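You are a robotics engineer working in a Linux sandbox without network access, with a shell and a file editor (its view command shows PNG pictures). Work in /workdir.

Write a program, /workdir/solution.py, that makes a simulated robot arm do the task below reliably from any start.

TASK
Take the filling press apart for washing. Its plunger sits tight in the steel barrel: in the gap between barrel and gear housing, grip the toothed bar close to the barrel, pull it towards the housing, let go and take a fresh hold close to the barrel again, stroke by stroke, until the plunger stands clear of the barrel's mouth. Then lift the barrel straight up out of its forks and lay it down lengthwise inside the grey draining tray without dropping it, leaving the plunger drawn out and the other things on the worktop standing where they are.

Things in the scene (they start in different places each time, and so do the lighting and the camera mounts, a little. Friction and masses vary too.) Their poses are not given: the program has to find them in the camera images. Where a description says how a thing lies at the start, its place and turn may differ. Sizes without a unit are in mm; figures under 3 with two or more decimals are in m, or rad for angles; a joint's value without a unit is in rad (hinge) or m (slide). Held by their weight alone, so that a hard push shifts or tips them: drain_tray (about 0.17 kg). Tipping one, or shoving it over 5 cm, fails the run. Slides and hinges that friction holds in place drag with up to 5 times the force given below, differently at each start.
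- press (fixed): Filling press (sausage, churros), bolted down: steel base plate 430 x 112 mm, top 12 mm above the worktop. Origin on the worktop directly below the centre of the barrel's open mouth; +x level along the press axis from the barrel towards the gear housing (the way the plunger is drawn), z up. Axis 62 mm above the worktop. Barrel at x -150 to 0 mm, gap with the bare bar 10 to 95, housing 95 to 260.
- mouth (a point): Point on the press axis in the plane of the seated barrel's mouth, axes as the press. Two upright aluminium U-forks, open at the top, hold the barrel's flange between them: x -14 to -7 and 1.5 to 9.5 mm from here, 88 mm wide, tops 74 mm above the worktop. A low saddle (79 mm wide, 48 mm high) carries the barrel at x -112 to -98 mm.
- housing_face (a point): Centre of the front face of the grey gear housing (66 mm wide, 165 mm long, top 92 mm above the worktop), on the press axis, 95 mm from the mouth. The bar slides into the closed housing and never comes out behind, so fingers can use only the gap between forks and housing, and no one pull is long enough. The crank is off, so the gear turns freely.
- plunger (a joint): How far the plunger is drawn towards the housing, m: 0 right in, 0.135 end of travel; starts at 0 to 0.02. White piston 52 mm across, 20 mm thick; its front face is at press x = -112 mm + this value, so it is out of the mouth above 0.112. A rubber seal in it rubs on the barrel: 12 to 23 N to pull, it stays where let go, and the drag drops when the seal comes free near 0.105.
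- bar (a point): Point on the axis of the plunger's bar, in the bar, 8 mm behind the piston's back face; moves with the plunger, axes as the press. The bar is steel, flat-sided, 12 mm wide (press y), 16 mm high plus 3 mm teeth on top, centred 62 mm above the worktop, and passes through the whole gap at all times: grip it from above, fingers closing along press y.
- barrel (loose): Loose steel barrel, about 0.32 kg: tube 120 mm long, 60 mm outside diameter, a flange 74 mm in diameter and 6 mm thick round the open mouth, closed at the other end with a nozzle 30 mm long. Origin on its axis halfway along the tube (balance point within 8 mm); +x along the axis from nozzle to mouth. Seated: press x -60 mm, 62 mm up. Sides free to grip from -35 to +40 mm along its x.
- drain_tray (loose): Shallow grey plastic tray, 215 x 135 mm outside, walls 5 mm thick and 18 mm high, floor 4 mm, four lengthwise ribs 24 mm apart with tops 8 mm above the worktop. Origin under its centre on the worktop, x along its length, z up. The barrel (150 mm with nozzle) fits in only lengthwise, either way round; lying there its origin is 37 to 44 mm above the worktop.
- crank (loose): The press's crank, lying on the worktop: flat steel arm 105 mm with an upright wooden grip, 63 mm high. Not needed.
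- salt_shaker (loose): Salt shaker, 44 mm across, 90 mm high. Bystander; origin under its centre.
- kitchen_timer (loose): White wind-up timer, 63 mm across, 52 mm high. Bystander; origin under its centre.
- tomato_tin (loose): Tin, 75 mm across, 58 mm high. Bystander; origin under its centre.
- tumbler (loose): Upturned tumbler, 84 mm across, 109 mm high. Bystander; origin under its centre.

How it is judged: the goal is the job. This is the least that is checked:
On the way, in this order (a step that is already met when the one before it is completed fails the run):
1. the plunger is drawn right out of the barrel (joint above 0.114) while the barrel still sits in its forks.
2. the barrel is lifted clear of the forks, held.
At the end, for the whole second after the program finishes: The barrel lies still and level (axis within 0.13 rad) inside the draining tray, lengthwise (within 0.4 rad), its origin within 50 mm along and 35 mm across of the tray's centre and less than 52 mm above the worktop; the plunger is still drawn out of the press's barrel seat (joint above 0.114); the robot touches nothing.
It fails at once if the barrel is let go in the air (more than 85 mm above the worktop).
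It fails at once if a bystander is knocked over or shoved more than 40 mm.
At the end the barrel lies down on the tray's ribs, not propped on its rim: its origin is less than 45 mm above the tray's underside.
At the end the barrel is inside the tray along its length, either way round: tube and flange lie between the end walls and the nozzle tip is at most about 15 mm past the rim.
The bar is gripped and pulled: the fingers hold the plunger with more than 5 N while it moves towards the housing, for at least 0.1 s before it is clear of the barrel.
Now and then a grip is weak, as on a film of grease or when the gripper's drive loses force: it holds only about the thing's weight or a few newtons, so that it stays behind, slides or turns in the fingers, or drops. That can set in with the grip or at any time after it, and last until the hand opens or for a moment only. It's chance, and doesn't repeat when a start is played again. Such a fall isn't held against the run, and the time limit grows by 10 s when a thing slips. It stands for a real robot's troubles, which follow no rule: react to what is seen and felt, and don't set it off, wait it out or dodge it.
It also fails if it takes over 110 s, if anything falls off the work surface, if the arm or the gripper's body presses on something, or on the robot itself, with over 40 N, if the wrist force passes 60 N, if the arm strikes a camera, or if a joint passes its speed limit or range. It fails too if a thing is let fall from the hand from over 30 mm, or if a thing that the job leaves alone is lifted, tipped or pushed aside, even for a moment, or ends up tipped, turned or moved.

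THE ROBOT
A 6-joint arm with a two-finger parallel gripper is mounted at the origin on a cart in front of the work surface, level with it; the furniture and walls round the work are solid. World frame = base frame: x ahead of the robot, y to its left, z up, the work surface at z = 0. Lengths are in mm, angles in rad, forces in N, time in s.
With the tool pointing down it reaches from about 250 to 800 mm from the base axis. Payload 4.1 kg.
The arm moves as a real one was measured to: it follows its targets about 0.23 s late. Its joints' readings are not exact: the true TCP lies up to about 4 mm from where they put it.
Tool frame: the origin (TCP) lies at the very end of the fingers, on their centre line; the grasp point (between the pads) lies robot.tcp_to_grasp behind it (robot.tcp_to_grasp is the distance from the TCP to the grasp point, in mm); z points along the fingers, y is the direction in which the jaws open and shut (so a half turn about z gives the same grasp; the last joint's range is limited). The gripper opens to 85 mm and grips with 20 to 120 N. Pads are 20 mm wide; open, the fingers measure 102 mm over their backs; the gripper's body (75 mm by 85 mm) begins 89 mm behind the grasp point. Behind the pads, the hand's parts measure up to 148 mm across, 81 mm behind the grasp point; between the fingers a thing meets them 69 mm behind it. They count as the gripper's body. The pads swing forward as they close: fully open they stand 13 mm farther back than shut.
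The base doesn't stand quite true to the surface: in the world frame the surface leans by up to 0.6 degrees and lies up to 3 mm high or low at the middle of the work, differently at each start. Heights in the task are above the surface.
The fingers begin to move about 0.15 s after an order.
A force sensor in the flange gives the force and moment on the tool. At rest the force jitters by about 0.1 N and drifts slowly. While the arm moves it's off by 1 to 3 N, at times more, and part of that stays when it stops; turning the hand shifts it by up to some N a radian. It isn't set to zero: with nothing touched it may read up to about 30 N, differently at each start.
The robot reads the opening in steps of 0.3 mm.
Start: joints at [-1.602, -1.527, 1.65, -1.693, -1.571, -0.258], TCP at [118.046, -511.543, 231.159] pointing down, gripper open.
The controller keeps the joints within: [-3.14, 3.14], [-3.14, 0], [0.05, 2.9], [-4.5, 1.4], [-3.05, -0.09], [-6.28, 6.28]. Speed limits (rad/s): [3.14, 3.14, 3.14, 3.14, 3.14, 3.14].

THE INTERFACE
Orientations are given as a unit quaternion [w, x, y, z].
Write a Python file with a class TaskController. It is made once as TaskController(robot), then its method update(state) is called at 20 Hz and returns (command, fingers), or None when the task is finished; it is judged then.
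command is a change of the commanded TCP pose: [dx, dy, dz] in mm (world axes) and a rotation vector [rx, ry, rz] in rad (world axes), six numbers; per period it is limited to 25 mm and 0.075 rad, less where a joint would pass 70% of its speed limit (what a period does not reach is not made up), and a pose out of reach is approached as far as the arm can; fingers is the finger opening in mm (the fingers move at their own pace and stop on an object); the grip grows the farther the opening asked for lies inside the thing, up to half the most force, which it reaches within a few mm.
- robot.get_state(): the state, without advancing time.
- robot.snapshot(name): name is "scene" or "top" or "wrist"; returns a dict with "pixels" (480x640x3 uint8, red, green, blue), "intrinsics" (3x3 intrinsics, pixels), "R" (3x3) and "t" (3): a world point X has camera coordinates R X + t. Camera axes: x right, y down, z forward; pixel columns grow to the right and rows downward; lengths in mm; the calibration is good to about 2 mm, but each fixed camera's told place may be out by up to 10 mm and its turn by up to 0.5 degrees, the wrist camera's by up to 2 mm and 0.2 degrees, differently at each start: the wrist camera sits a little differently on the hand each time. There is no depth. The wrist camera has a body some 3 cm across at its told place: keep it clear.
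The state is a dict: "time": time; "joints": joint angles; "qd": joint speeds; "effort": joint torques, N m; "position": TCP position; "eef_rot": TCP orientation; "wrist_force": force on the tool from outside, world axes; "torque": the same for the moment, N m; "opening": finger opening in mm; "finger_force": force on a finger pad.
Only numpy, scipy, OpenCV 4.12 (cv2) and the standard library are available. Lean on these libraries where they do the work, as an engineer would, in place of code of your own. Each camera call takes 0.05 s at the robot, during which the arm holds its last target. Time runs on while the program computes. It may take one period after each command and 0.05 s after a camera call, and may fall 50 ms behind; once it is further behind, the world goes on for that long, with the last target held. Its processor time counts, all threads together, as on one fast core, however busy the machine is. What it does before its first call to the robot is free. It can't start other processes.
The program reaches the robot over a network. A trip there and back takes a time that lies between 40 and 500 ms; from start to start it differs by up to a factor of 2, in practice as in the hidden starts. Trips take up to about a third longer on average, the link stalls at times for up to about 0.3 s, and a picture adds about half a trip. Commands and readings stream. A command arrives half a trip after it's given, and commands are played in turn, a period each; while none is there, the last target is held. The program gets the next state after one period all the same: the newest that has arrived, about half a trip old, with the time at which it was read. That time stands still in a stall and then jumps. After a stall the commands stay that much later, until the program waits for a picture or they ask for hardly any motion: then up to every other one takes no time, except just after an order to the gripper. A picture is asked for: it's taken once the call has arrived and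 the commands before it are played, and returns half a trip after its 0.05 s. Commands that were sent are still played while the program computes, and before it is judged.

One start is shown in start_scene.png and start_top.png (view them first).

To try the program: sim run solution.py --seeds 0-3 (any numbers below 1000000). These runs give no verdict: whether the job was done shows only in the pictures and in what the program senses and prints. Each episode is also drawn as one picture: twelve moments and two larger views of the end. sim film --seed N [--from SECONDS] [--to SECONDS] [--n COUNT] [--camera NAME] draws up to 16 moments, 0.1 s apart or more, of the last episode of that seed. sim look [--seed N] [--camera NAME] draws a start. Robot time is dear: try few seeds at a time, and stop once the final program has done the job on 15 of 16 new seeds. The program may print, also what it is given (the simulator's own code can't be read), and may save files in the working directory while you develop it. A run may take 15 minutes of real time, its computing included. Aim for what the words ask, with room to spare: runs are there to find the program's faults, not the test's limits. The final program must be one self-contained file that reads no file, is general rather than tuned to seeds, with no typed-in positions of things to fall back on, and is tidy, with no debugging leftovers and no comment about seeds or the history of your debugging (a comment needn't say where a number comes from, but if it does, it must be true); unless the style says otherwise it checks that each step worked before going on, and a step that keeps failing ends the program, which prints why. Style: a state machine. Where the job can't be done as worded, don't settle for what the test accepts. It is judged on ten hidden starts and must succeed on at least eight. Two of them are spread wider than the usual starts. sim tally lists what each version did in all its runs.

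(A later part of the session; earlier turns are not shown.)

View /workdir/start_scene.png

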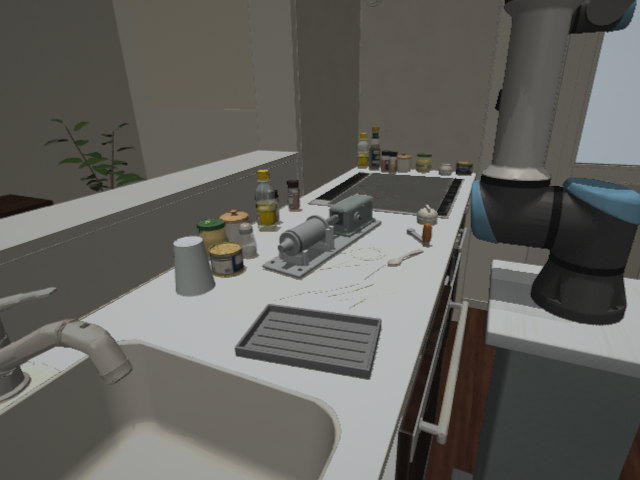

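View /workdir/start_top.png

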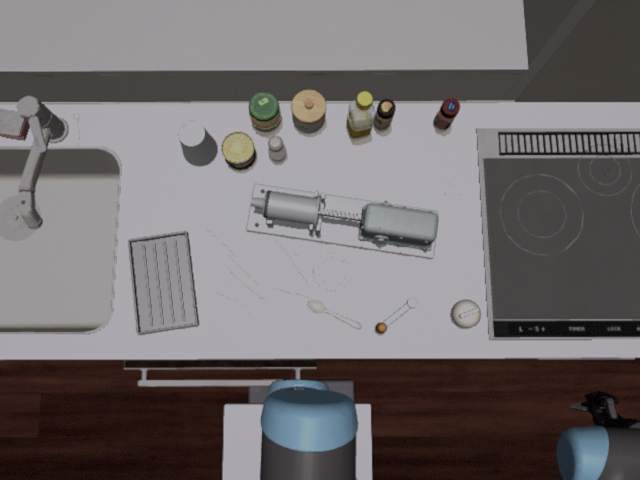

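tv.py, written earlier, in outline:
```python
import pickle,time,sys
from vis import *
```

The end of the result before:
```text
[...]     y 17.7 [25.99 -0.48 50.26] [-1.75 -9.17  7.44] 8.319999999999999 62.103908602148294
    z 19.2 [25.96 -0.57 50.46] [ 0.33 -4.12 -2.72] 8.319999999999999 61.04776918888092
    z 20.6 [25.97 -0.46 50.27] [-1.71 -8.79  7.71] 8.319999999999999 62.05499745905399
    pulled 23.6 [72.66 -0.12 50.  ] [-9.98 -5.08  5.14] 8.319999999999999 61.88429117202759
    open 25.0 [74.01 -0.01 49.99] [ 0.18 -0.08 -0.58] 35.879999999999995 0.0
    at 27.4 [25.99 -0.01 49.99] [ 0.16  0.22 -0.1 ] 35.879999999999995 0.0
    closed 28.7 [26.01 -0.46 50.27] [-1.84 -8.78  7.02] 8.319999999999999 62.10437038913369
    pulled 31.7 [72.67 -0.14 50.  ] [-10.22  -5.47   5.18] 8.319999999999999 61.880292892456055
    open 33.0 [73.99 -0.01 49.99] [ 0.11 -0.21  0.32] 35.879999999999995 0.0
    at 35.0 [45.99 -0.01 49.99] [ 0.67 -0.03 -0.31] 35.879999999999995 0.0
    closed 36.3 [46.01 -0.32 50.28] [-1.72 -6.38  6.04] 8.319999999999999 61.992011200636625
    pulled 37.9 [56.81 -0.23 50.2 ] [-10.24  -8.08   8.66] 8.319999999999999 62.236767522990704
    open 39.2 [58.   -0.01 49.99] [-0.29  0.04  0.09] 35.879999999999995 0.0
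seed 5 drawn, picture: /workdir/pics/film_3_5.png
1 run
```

```bash
cd /workdir; cat > tv3.py <<'E'
from tv import *
P,L,p,q,off=pickle.load(open('d/p2.pkl','rb'))
press=Pose(p,Rotation.from_quat(q))
im=[draw(s,[],1) for s in P[1:]]
im+=[im[0]*0]*2
cv2.imwrite('m.png',np.vstack([np.hstack(im[i:i+3]) for i in (0,3,6,9)]))
f0=None
for st,c,f in L:
    if 27.3<st['time']<33:
        if f0 is None:f0=st['wrist_force']
        print(round(st['time'],2),press.to_local(c)[0].round(1),f,press.to_local(st['position']),press.rot.inv().apply(st['wrist_force']-f0),round(st['opening'],1),round(st['finger_force']))
E
python3 tv3.py
```

View /workdir/m.png

View /workdir/pics/film_3_5.png

```text
27.31 26.0 36 [25.99 -0.01 49.98] [0. 0. 0.] 35.9 0
27.36 26.0 36 [26.01 -0.   50.  ] [-0.3  -0.07 -0.11] 35.9 0
27.4 26.0 0 [25.99 -0.01 49.99] [-0.   -0.08 -0.07] 35.9 0
27.45 26.0 0 [26.    0.02 50.01] [-0.05 -0.18 -0.  ] 35.9 0
27.45 26.0 0 [26.    0.02 50.01] [-0.05 -0.18 -0.  ] 35.9 0
27.45 26.0 0 [26.    0.02 50.01] [-0.05 -0.18 -0.  ] 35.9 0
27.45 26.0 0 [26.    0.02 50.01] [-0.05 -0.18 -0.  ] 35.9 0
27.68 26.0 0 [25.98 -0.   50.  ] [-0.   -0.14 -0.07] 35.9 0
27.71 26.0 0 [25.99 -0.01 49.98] [ 0.   -0.21 -0.21] 35.9 0
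27.76 26.0 0 [25.99 -0.   49.99] [ 0.12 -0.17 -0.14] 35.9 0
27.79 26.0 0 [25.98 -0.   50.  ] [-0.1  -0.29 -0.09] 35.9 0
27.84 26.0 0 [26.   -0.   50.01] [-0.08 -0.2  -0.19] 35.9 0
27.91 26.0 0 [25.99 -0.   49.99] [ 0.24 -0.27 -0.09] 33.5 0
27.96 26.0 0 [25.99 -0.01 49.99] [ 0.08 -0.22 -0.13] 26.3 0
28.01 26.0 0 [26.   -0.01 49.98] [ 0.23 -0.24 -0.13] 18.7 0
28.07 26.0 0 [26.01 -0.38 49.97] [ -4.05 -14.31  17.17] 10.4 27
28.12 26.0 0 [26.02 -0.46 50.3 ] [-1.78 -8.95  6.73] 8.3 62
28.18 26.0 0 [26.02 -0.47 50.27] [-1.87 -8.69  6.85] 8.3 62
28.23 26.0 0 [26.   -0.47 50.28] [-1.73 -8.63  6.99] 8.3 62
28.23 26.0 0 [26.   -0.48 50.28] [-1.51 -8.69  6.92] 8.3 62
28.28 26.0 0 [26.   -0.46 50.27] [-1.67 -8.68  6.81] 8.3 62
28.38 26.0 0 [26.03 -0.48 50.27] [-1.59 -8.66  6.99] 8.3 62
28.41 26.0 0 [26.02 -0.47 50.28] [-1.59 -8.71  6.88] 8.3 62
28.46 26.0 0 [26.03 -0.47 50.29] [-1.64 -8.71  6.8 ] 8.3 62
28.52 26.0 0 [26.02 -0.48 50.28] [-1.6  -8.84  6.94] 8.3 62
28.57 26.0 0 [26.02 -0.48 50.28] [-1.8  -8.62  6.93] 8.3 62
28.62 26.0 0 [26.01 -0.48 50.28] [-1.71 -8.8   6.85] 8.3 62
28.67 26.1 0 [26.01 -0.46 50.27] [-1.85 -8.85  6.95] 8.3 62
28.7 26.3 0 [26.02 -0.47 50.27] [-1.82 -8.79  7.14] 8.3 62
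28.75 26.7 0 [26.02 -0.47 50.27] [-1.78 -8.65  6.97] 8.3 62
28.81 27.3 0 [26.02 -0.47 50.28] [-1.71 -8.73  7.09] 8.3 62
28.86 28.0 0 [26.03 -0.48 50.28] [-1.66 -8.73  6.93] 8.3 62
28.91 28.9 0 [26.03 -0.48 50.27] [-1.69 -8.67  6.91] 8.3 62
28.94 29.9 0 [26.01 -0.46 50.28] [-1.76 -8.59  6.85] 8.3 62
28.99 31.1 0 [26.02 -0.46 50.29] [-1.8  -8.83  6.84] 8.3 62
29.07 32.3 0 [26.1  -0.49 50.29] [-2.13 -8.92  7.17] 8.3 62
29.1 33.7 0 [26.14 -0.49 50.28] [-2.73 -9.31  7.29] 8.3 62
29.12 35.3 0 [26.16 -0.5  50.27] [-3.59 -9.48  7.72] 8.3 62
29.18 36.9 0 [26.22 -0.49 50.27] [ -4.98 -10.16   8.53] 8.3 62
29.25 38.6 0 [26.34 -0.48 50.27] [ -9.57 -10.78  10.43] 8.3 62
29.31 40.4 0 [26.64 -0.48 50.25] [-10.66 -11.38  10.7 ] 8.3 62
29.36 42.2 0 [27.22 -0.47 50.25] [ -9.91 -11.83  10.48] 8.3 62
29.43 44.1 0 [28.21 -0.46 50.24] [-10.   -11.45   9.97] 8.3 62
29.47 46.0 0 [28.91 -0.45 50.23] [-10.26 -11.17   9.85] 8.3 62
29.52 48.0 0 [29.94 -0.46 50.23] [-10.08 -11.02   9.9 ] 8.3 62
29.56 50.0 0 [30.88 -0.46 50.24] [-10.2  -11.26  10.36] 8.3 62
29.61 52.0 0 [32.16 -0.46 50.21] [-10.3  -11.37  10.01] 8.3 62
29.62 54.0 0 [32.63 -0.47 50.21] [-10.48 -11.41   9.97] 8.3 62
29.65 55.9 0 [33.3  -0.44 50.21] [-10.44 -11.25   9.79] 8.3 62
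29.7 57.8 0 [34.79 -0.44 50.2 ] [-10.55 -11.06  10.21] 8.3 62
29.81 59.6 0 [38.35 -0.41 50.2 ] [-10.58 -11.15   9.54] 8.3 62
29.86 61.4 0 [40.08 -0.39 50.17] [-10.16 -10.66   9.58] 8.3 62
29.92 63.1 0 [42.21 -0.38 50.17] [-10.26 -10.16   9.19] 8.3 62
29.97 64.7 0 [44.07 -0.36 50.15] [-10.15  -8.78   8.79] 8.3 62
29.97 66.3 0 [44.07 -0.36 50.15] [-10.15  -8.78   8.79] 8.3 62
30.0 67.7 0 [45.34 -0.36 50.13] [-10.36  -8.48   9.8 ] 8.3 62
30.05 68.9 0 [47.27 -0.33 50.15] [-10.63  -8.67   8.88] 8.3 62
30.17 70.1 0 [51.76 -0.31 50.09] [-10.13  -7.95   7.56] 8.3 62
30.22 71.1 0 [53.67 -0.3  50.11] [-10.56  -8.15   7.69] 8.3 62
30.24 72.0 0 [54.6  -0.28 50.1 ] [-10.93  -7.89   7.6 ] 8.3 62
30.29 72.7 0 [56.46 -0.28 50.09] [-11.34  -7.77   7.7 ] 8.3 62
30.36 73.3 0 [58.83 -0.26 50.06] [-11.26  -7.3    7.09] 8.3 62
30.41 73.7 0 [60.55 -0.24 50.07] [-10.59  -6.88   7.09] 8.3 62
30.42 73.9 0 [60.82 -0.23 50.08] [-10.48  -6.84   6.89] 8.3 62
30.47 74.0 0 [62.44 -0.23 50.06] [-11.16  -6.2    7.29] 8.3 62
30.54 74.0 0 [64.66 -0.22 50.04] [-10.92  -6.11   6.72] 8.3 62
30.54 74.0 0 [64.66 -0.22 50.04] [-10.92  -6.11   6.72] 8.3 62
30.65 74.0 0 [67.46 -0.2  50.02] [-10.51  -6.14   6.6 ] 8.3 62
30.71 74.0 0 [68.74 -0.19 50.01] [-10.62  -6.18   6.02] 8.3 62
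30.76 74.0 0 [69.68 -0.18 50.  ] [-10.93  -6.04   5.56] 8.3 62
30.82 74.0 0 [70.57 -0.18 50.  ] [-10.17  -6.04   5.86] 8.3 62
30.84 74.0 0 [70.88 -0.16 50.  ] [-10.11  -5.91   5.58] 8.3 62
30.89 74.0 0 [71.41 -0.13 50.02] [-9.9  -5.35  5.43] 8.3 62
30.95 74.0 0 [71.88 -0.14 50.01] [-10.12  -5.27   4.72] 8.3 62
31.0 74.0 0 [72.13 -0.13 50.02] [-10.2   -5.14   4.78] 8.3 62
31.05 74.0 0 [72.34 -0.13 50.02] [-10.22  -4.94   4.88] 8.3 62
31.1 74.0 0 [72.46 -0.13 50.01] [-10.34  -5.16   4.82] 8.3 62
31.17 74.0 0 [72.56 -0.13 50.01] [-10.19  -5.11   5.03] 8.3 62
31.22 74.0 0 [72.61 -0.14 50.01] [-10.2   -5.14   4.98] 8.3 62
31.27 74.0 0 [72.66 -0.13 50.01] [-10.09  -5.21   5.06] 8.3 62
31.3 74.0 0 [72.65 -0.13 50.01] [-10.14  -5.16   5.2 ] 8.3 62
31.35 74.0 0 [72.67 -0.14 50.01] [-10.12  -5.46   5.29] 8.3 62
31.39 74.0 0 [72.67 -0.12 50.01] [-10.36  -5.24   5.39] 8.3 62
31.44 74.0 0 [72.69 -0.13 50.02] [-10.25  -5.08   5.29] 8.3 62
31.52 74.0 0 [72.69 -0.13 50.01] [-10.26  -5.27   5.23] 8.3 62
31.56 74.0 0 [72.67 -0.14 49.99] [-10.37  -5.36   5.24] 8.3 62
31.61 74.0 0 [72.67 -0.12 50.02] [-10.5   -5.14   5.17] 8.3 62
31.67 74.0 36 [72.67 -0.14 50.  ] [-10.22  -5.55   5.11] 8.3 62
32.06 74.0 36 [72.69 -0.14 50.02] [-10.48  -5.3    5.28] 8.3 62
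32.11 74.0 36 [72.67 -0.13 50.01] [-10.34  -5.36   5.11] 8.3 62
32.15 74.0 36 [72.66 -0.14 50.  ] [-10.38  -5.34   5.28] 8.3 62
32.2 74.0 36 [72.67 -0.12 50.03] [-10.29  -5.41   5.22] 8.3 62
32.25 74.0 36 [72.67 -0.13 50.  ] [-10.41  -5.1    5.27] 8.3 62
32.3 74.0 36 [72.66 -0.12 50.01] [-10.23  -5.31   5.29] 8.3 62
32.37 74.0 36 [72.66 -0.15 49.98] [-9.07 -3.58 -1.55] 9.9 39
32.41 74.0 36 [73.11 -0.1  49.79] [ 0.31 -0.69 -0.7 ] 15.6 0
32.42 74.0 36 [73.31 -0.09 49.83] [ 1.05 -0.05 -0.06] 16.9 0
32.47 74.0 36 [73.83  0.01 49.97] [ 0.05 -0.42  0.37] 24.2 0
32.53 74.0 36 [73.96 -0.   49.99] [ 0.18 -0.18  0.5 ] 34.3 0
32.58 74.0 36 [73.97 -0.   49.99] [ 0.11 -0.37  0.31] 35.9 0
32.63 74.0 36 [74.   -0.01 49.98] [ 0.09 -0.4   0.34] 35.9 0
32.67 74.0 36 [73.99 -0.   50.  ] [ 0.16 -0.44  0.45] 35.9 0
32.69 74.0 36 [73.99 -0.   49.99] [ 0.24 -0.36  0.3 ] 35.9 0
32.74 74.0 36 [74.    0.01 50.01] [ 0.04 -0.34  0.38] 35.9 0
32.85 74.0 36 [74.   -0.01 49.99] [ 0.1  -0.46  0.1 ] 35.9 0
32.91 74.0 36 [73.99  0.   49.98] [ 0.12 -0.12  0.27] 35.9 0
32.96 74.0 36 [74.01 -0.01 49.99] [ 0.1  -0.4   0.17] 35.9 0
```

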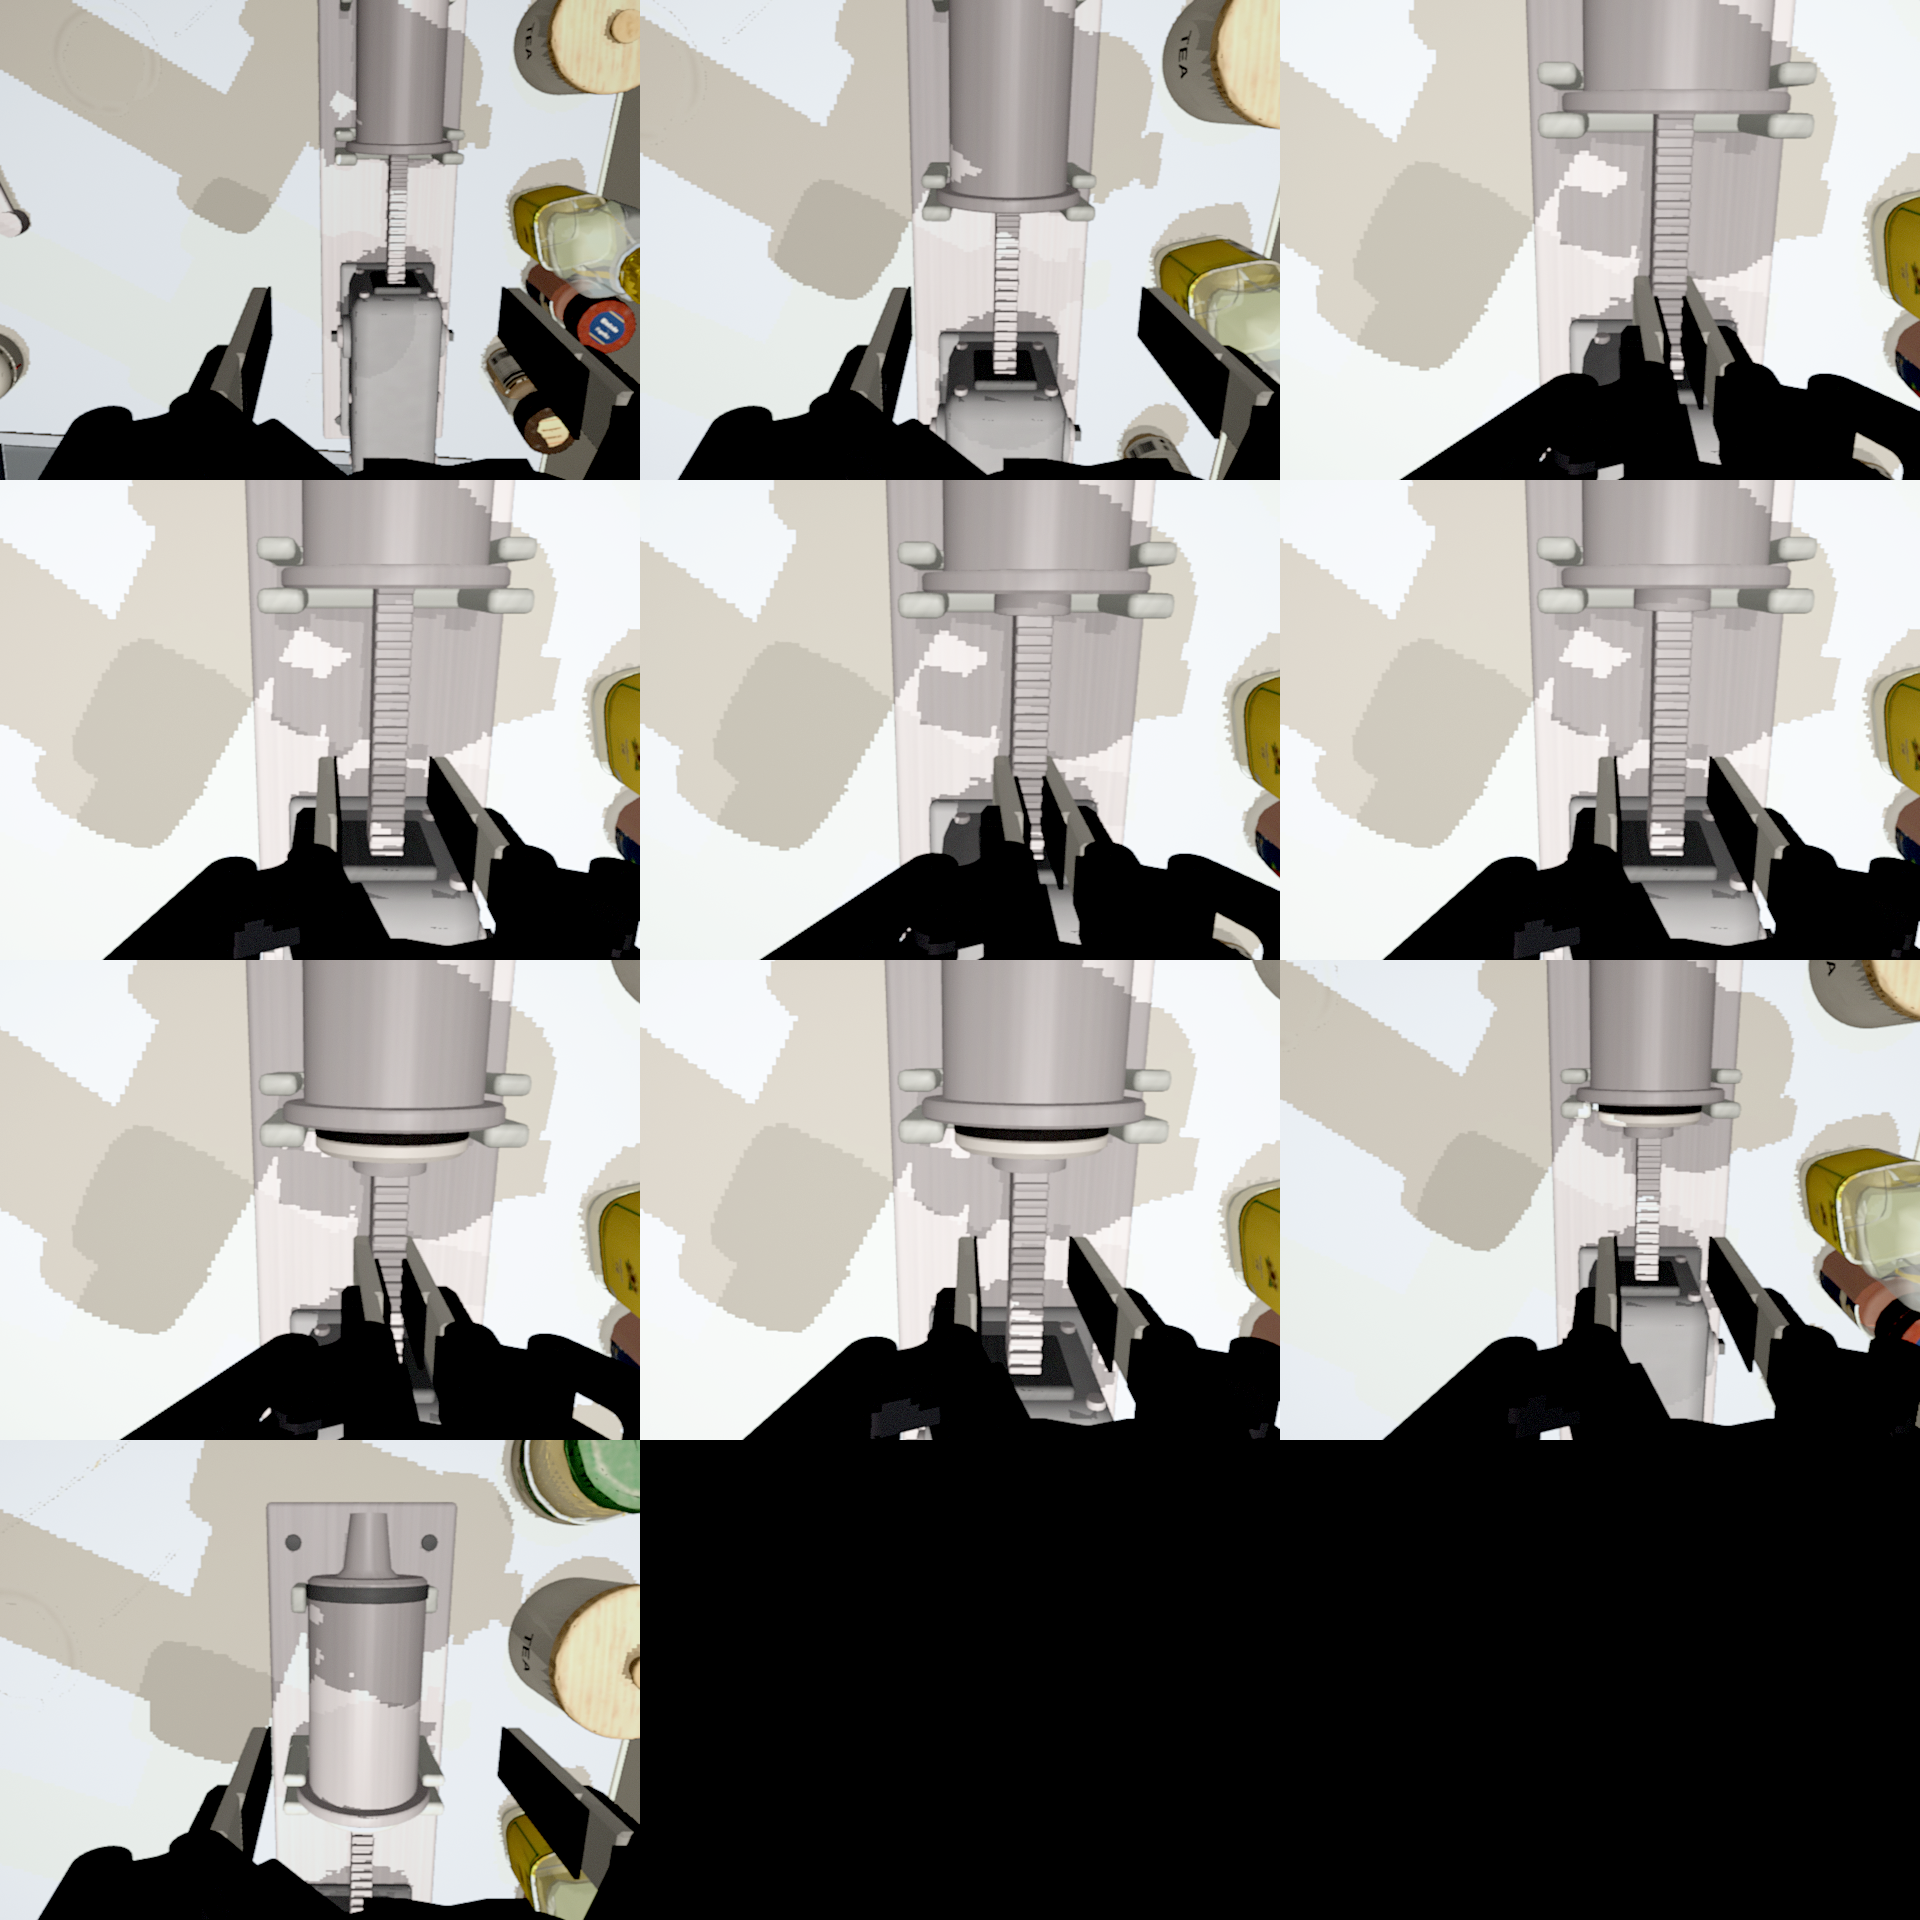

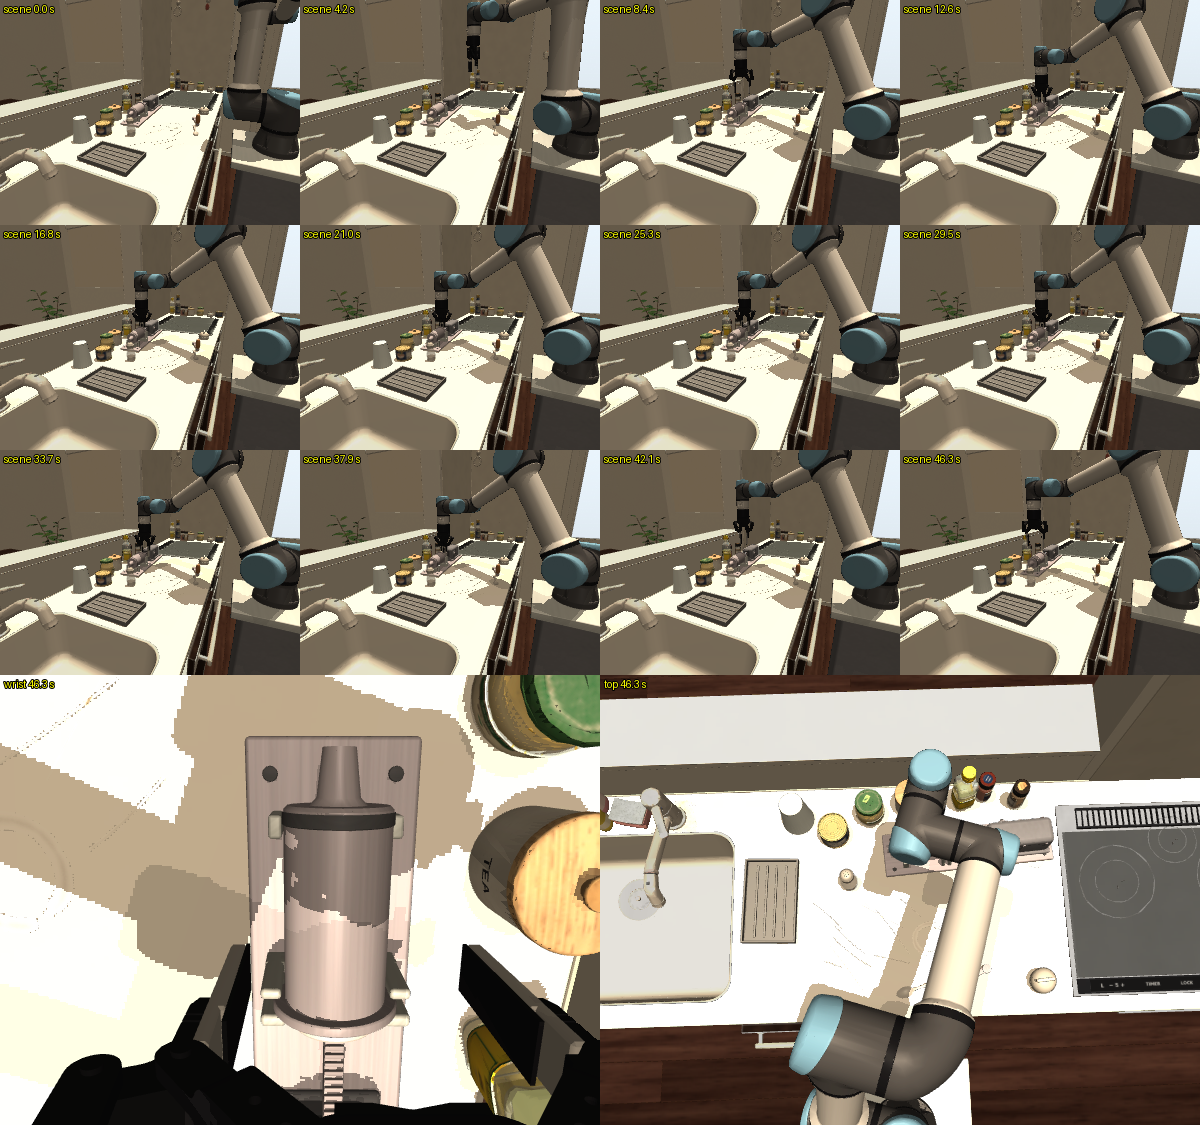

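```bash
cd /workdir; cat > tv3.py <<'E'
from tv import *
P,L,p,q,off=pickle.load(open('d/p2.pkl','rb'))
press=Pose(p,Rotation.from_quat(q))
np.set_printoptions(precision=0,linewidth=220)
xs=np.arange(-8,26,1.);print(xs)
for i,r,A in ((4,26,.6),(6,26,.6),(6,12,.7),(8,26,.6),(8,12,.7),(9,26,.6)):
    d=P[i];T=Rotation.from_quat(d['st']['eef_rot'],scalar_first=True)
    v=View(dict(d,t=d['t']+d['R']@T.apply(off*[1,1,0])),False)
    a=np.linspace(-A,A,15)
    pts=np.stack(np.broadcast_arrays(xs[:,None],r*np.sin(a),62+r*np.cos(a)),-1)
    print(i,r,np.exp(np.median(v.sample(v.log,v.project(press.to_world(pts.reshape(-1,3)))).reshape(len(xs),-1),1))-8)
cv2.imwrite('m2.png',np.hstack([cv2.resize(P[i]['pixels'][60:260,240:560,::-1],None,fx=3,fy=3) for i in (6,8)]))
P=pickle.load(open('d/p1.pkl','rb'))
cv2.imwrite('m.png',np.hstack([cv2.resize(P[1]['pixels'][130:330,140:400,::-1],None,fx=4,fy=4),cv2.resize(P[0]['pixels'][60:260,230:480,::-1],None,fx=4,fy=4)]))
E
python3 tv3.py
```

View /workdir/m.png

```text
[-8. -7. -6. -5. -4. -3. -2. -1.  0.  1.  2.  3.  4.  5.  6.  7.  8.  9. 10. 11. 12. 13. 14. 15. 16. 17. 18. 19. 20. 21. 22. 23. 24. 25.]
4 26 [115. 115. 115. 103. 118. 121. 121. 122. 118.  82. 132. 136. 130. 129. 122.  85.  97. 100. 112. 110. 121. 120. 120. 121. 121. 115. 121. 115. 121. 121. 115. 121. 115. 122.]
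6 26 [115. 115. 115. 103. 118. 121. 122. 123. 118.  80.  91.  93.  96.  99. 110.  89.  95. 100. 113. 110. 118. 119. 121. 121. 121. 120. 121. 115. 121. 121. 115. 121. 115. 122.]
6 12 [135. 136. 111. 121. 130. 133. 135. 139. 125.  79.  89.  92.  92.  98. 106. 112. 106. 128. 149. 149. 104. 138. 126. 118. 149. 148.  97. 137. 119. 128. 148. 145.  95. 136.]
8 26 [115. 114. 116. 109.  62. 113. 125. 124. 123. 122. 105.  45.  13.  14.  14.  87. 176. 178. 175. 131. 120. 105. 105. 108. 113. 123. 122. 119. 116. 122. 118. 122. 123. 117.]
8 12 [133. 133. 133. 134. 122.  62. 121. 136. 136. 136. 135. 133.  85.  19.  14.  15.  14.  80. 185. 191. 191. 149. 132. 117. 112. 110. 110. 111. 137. 138. 124.  86. 135. 114.]
9 26 [ 93.  93.  94.  74.  70.  95.  97.  97.  98.  92.  57.  12.  10.  10.  16.  84. 145. 147. 139. 108.  94.  84.  85.  92.  90.  92. 102. 102. 103.  99. 103. 100. 103. 103.]
```

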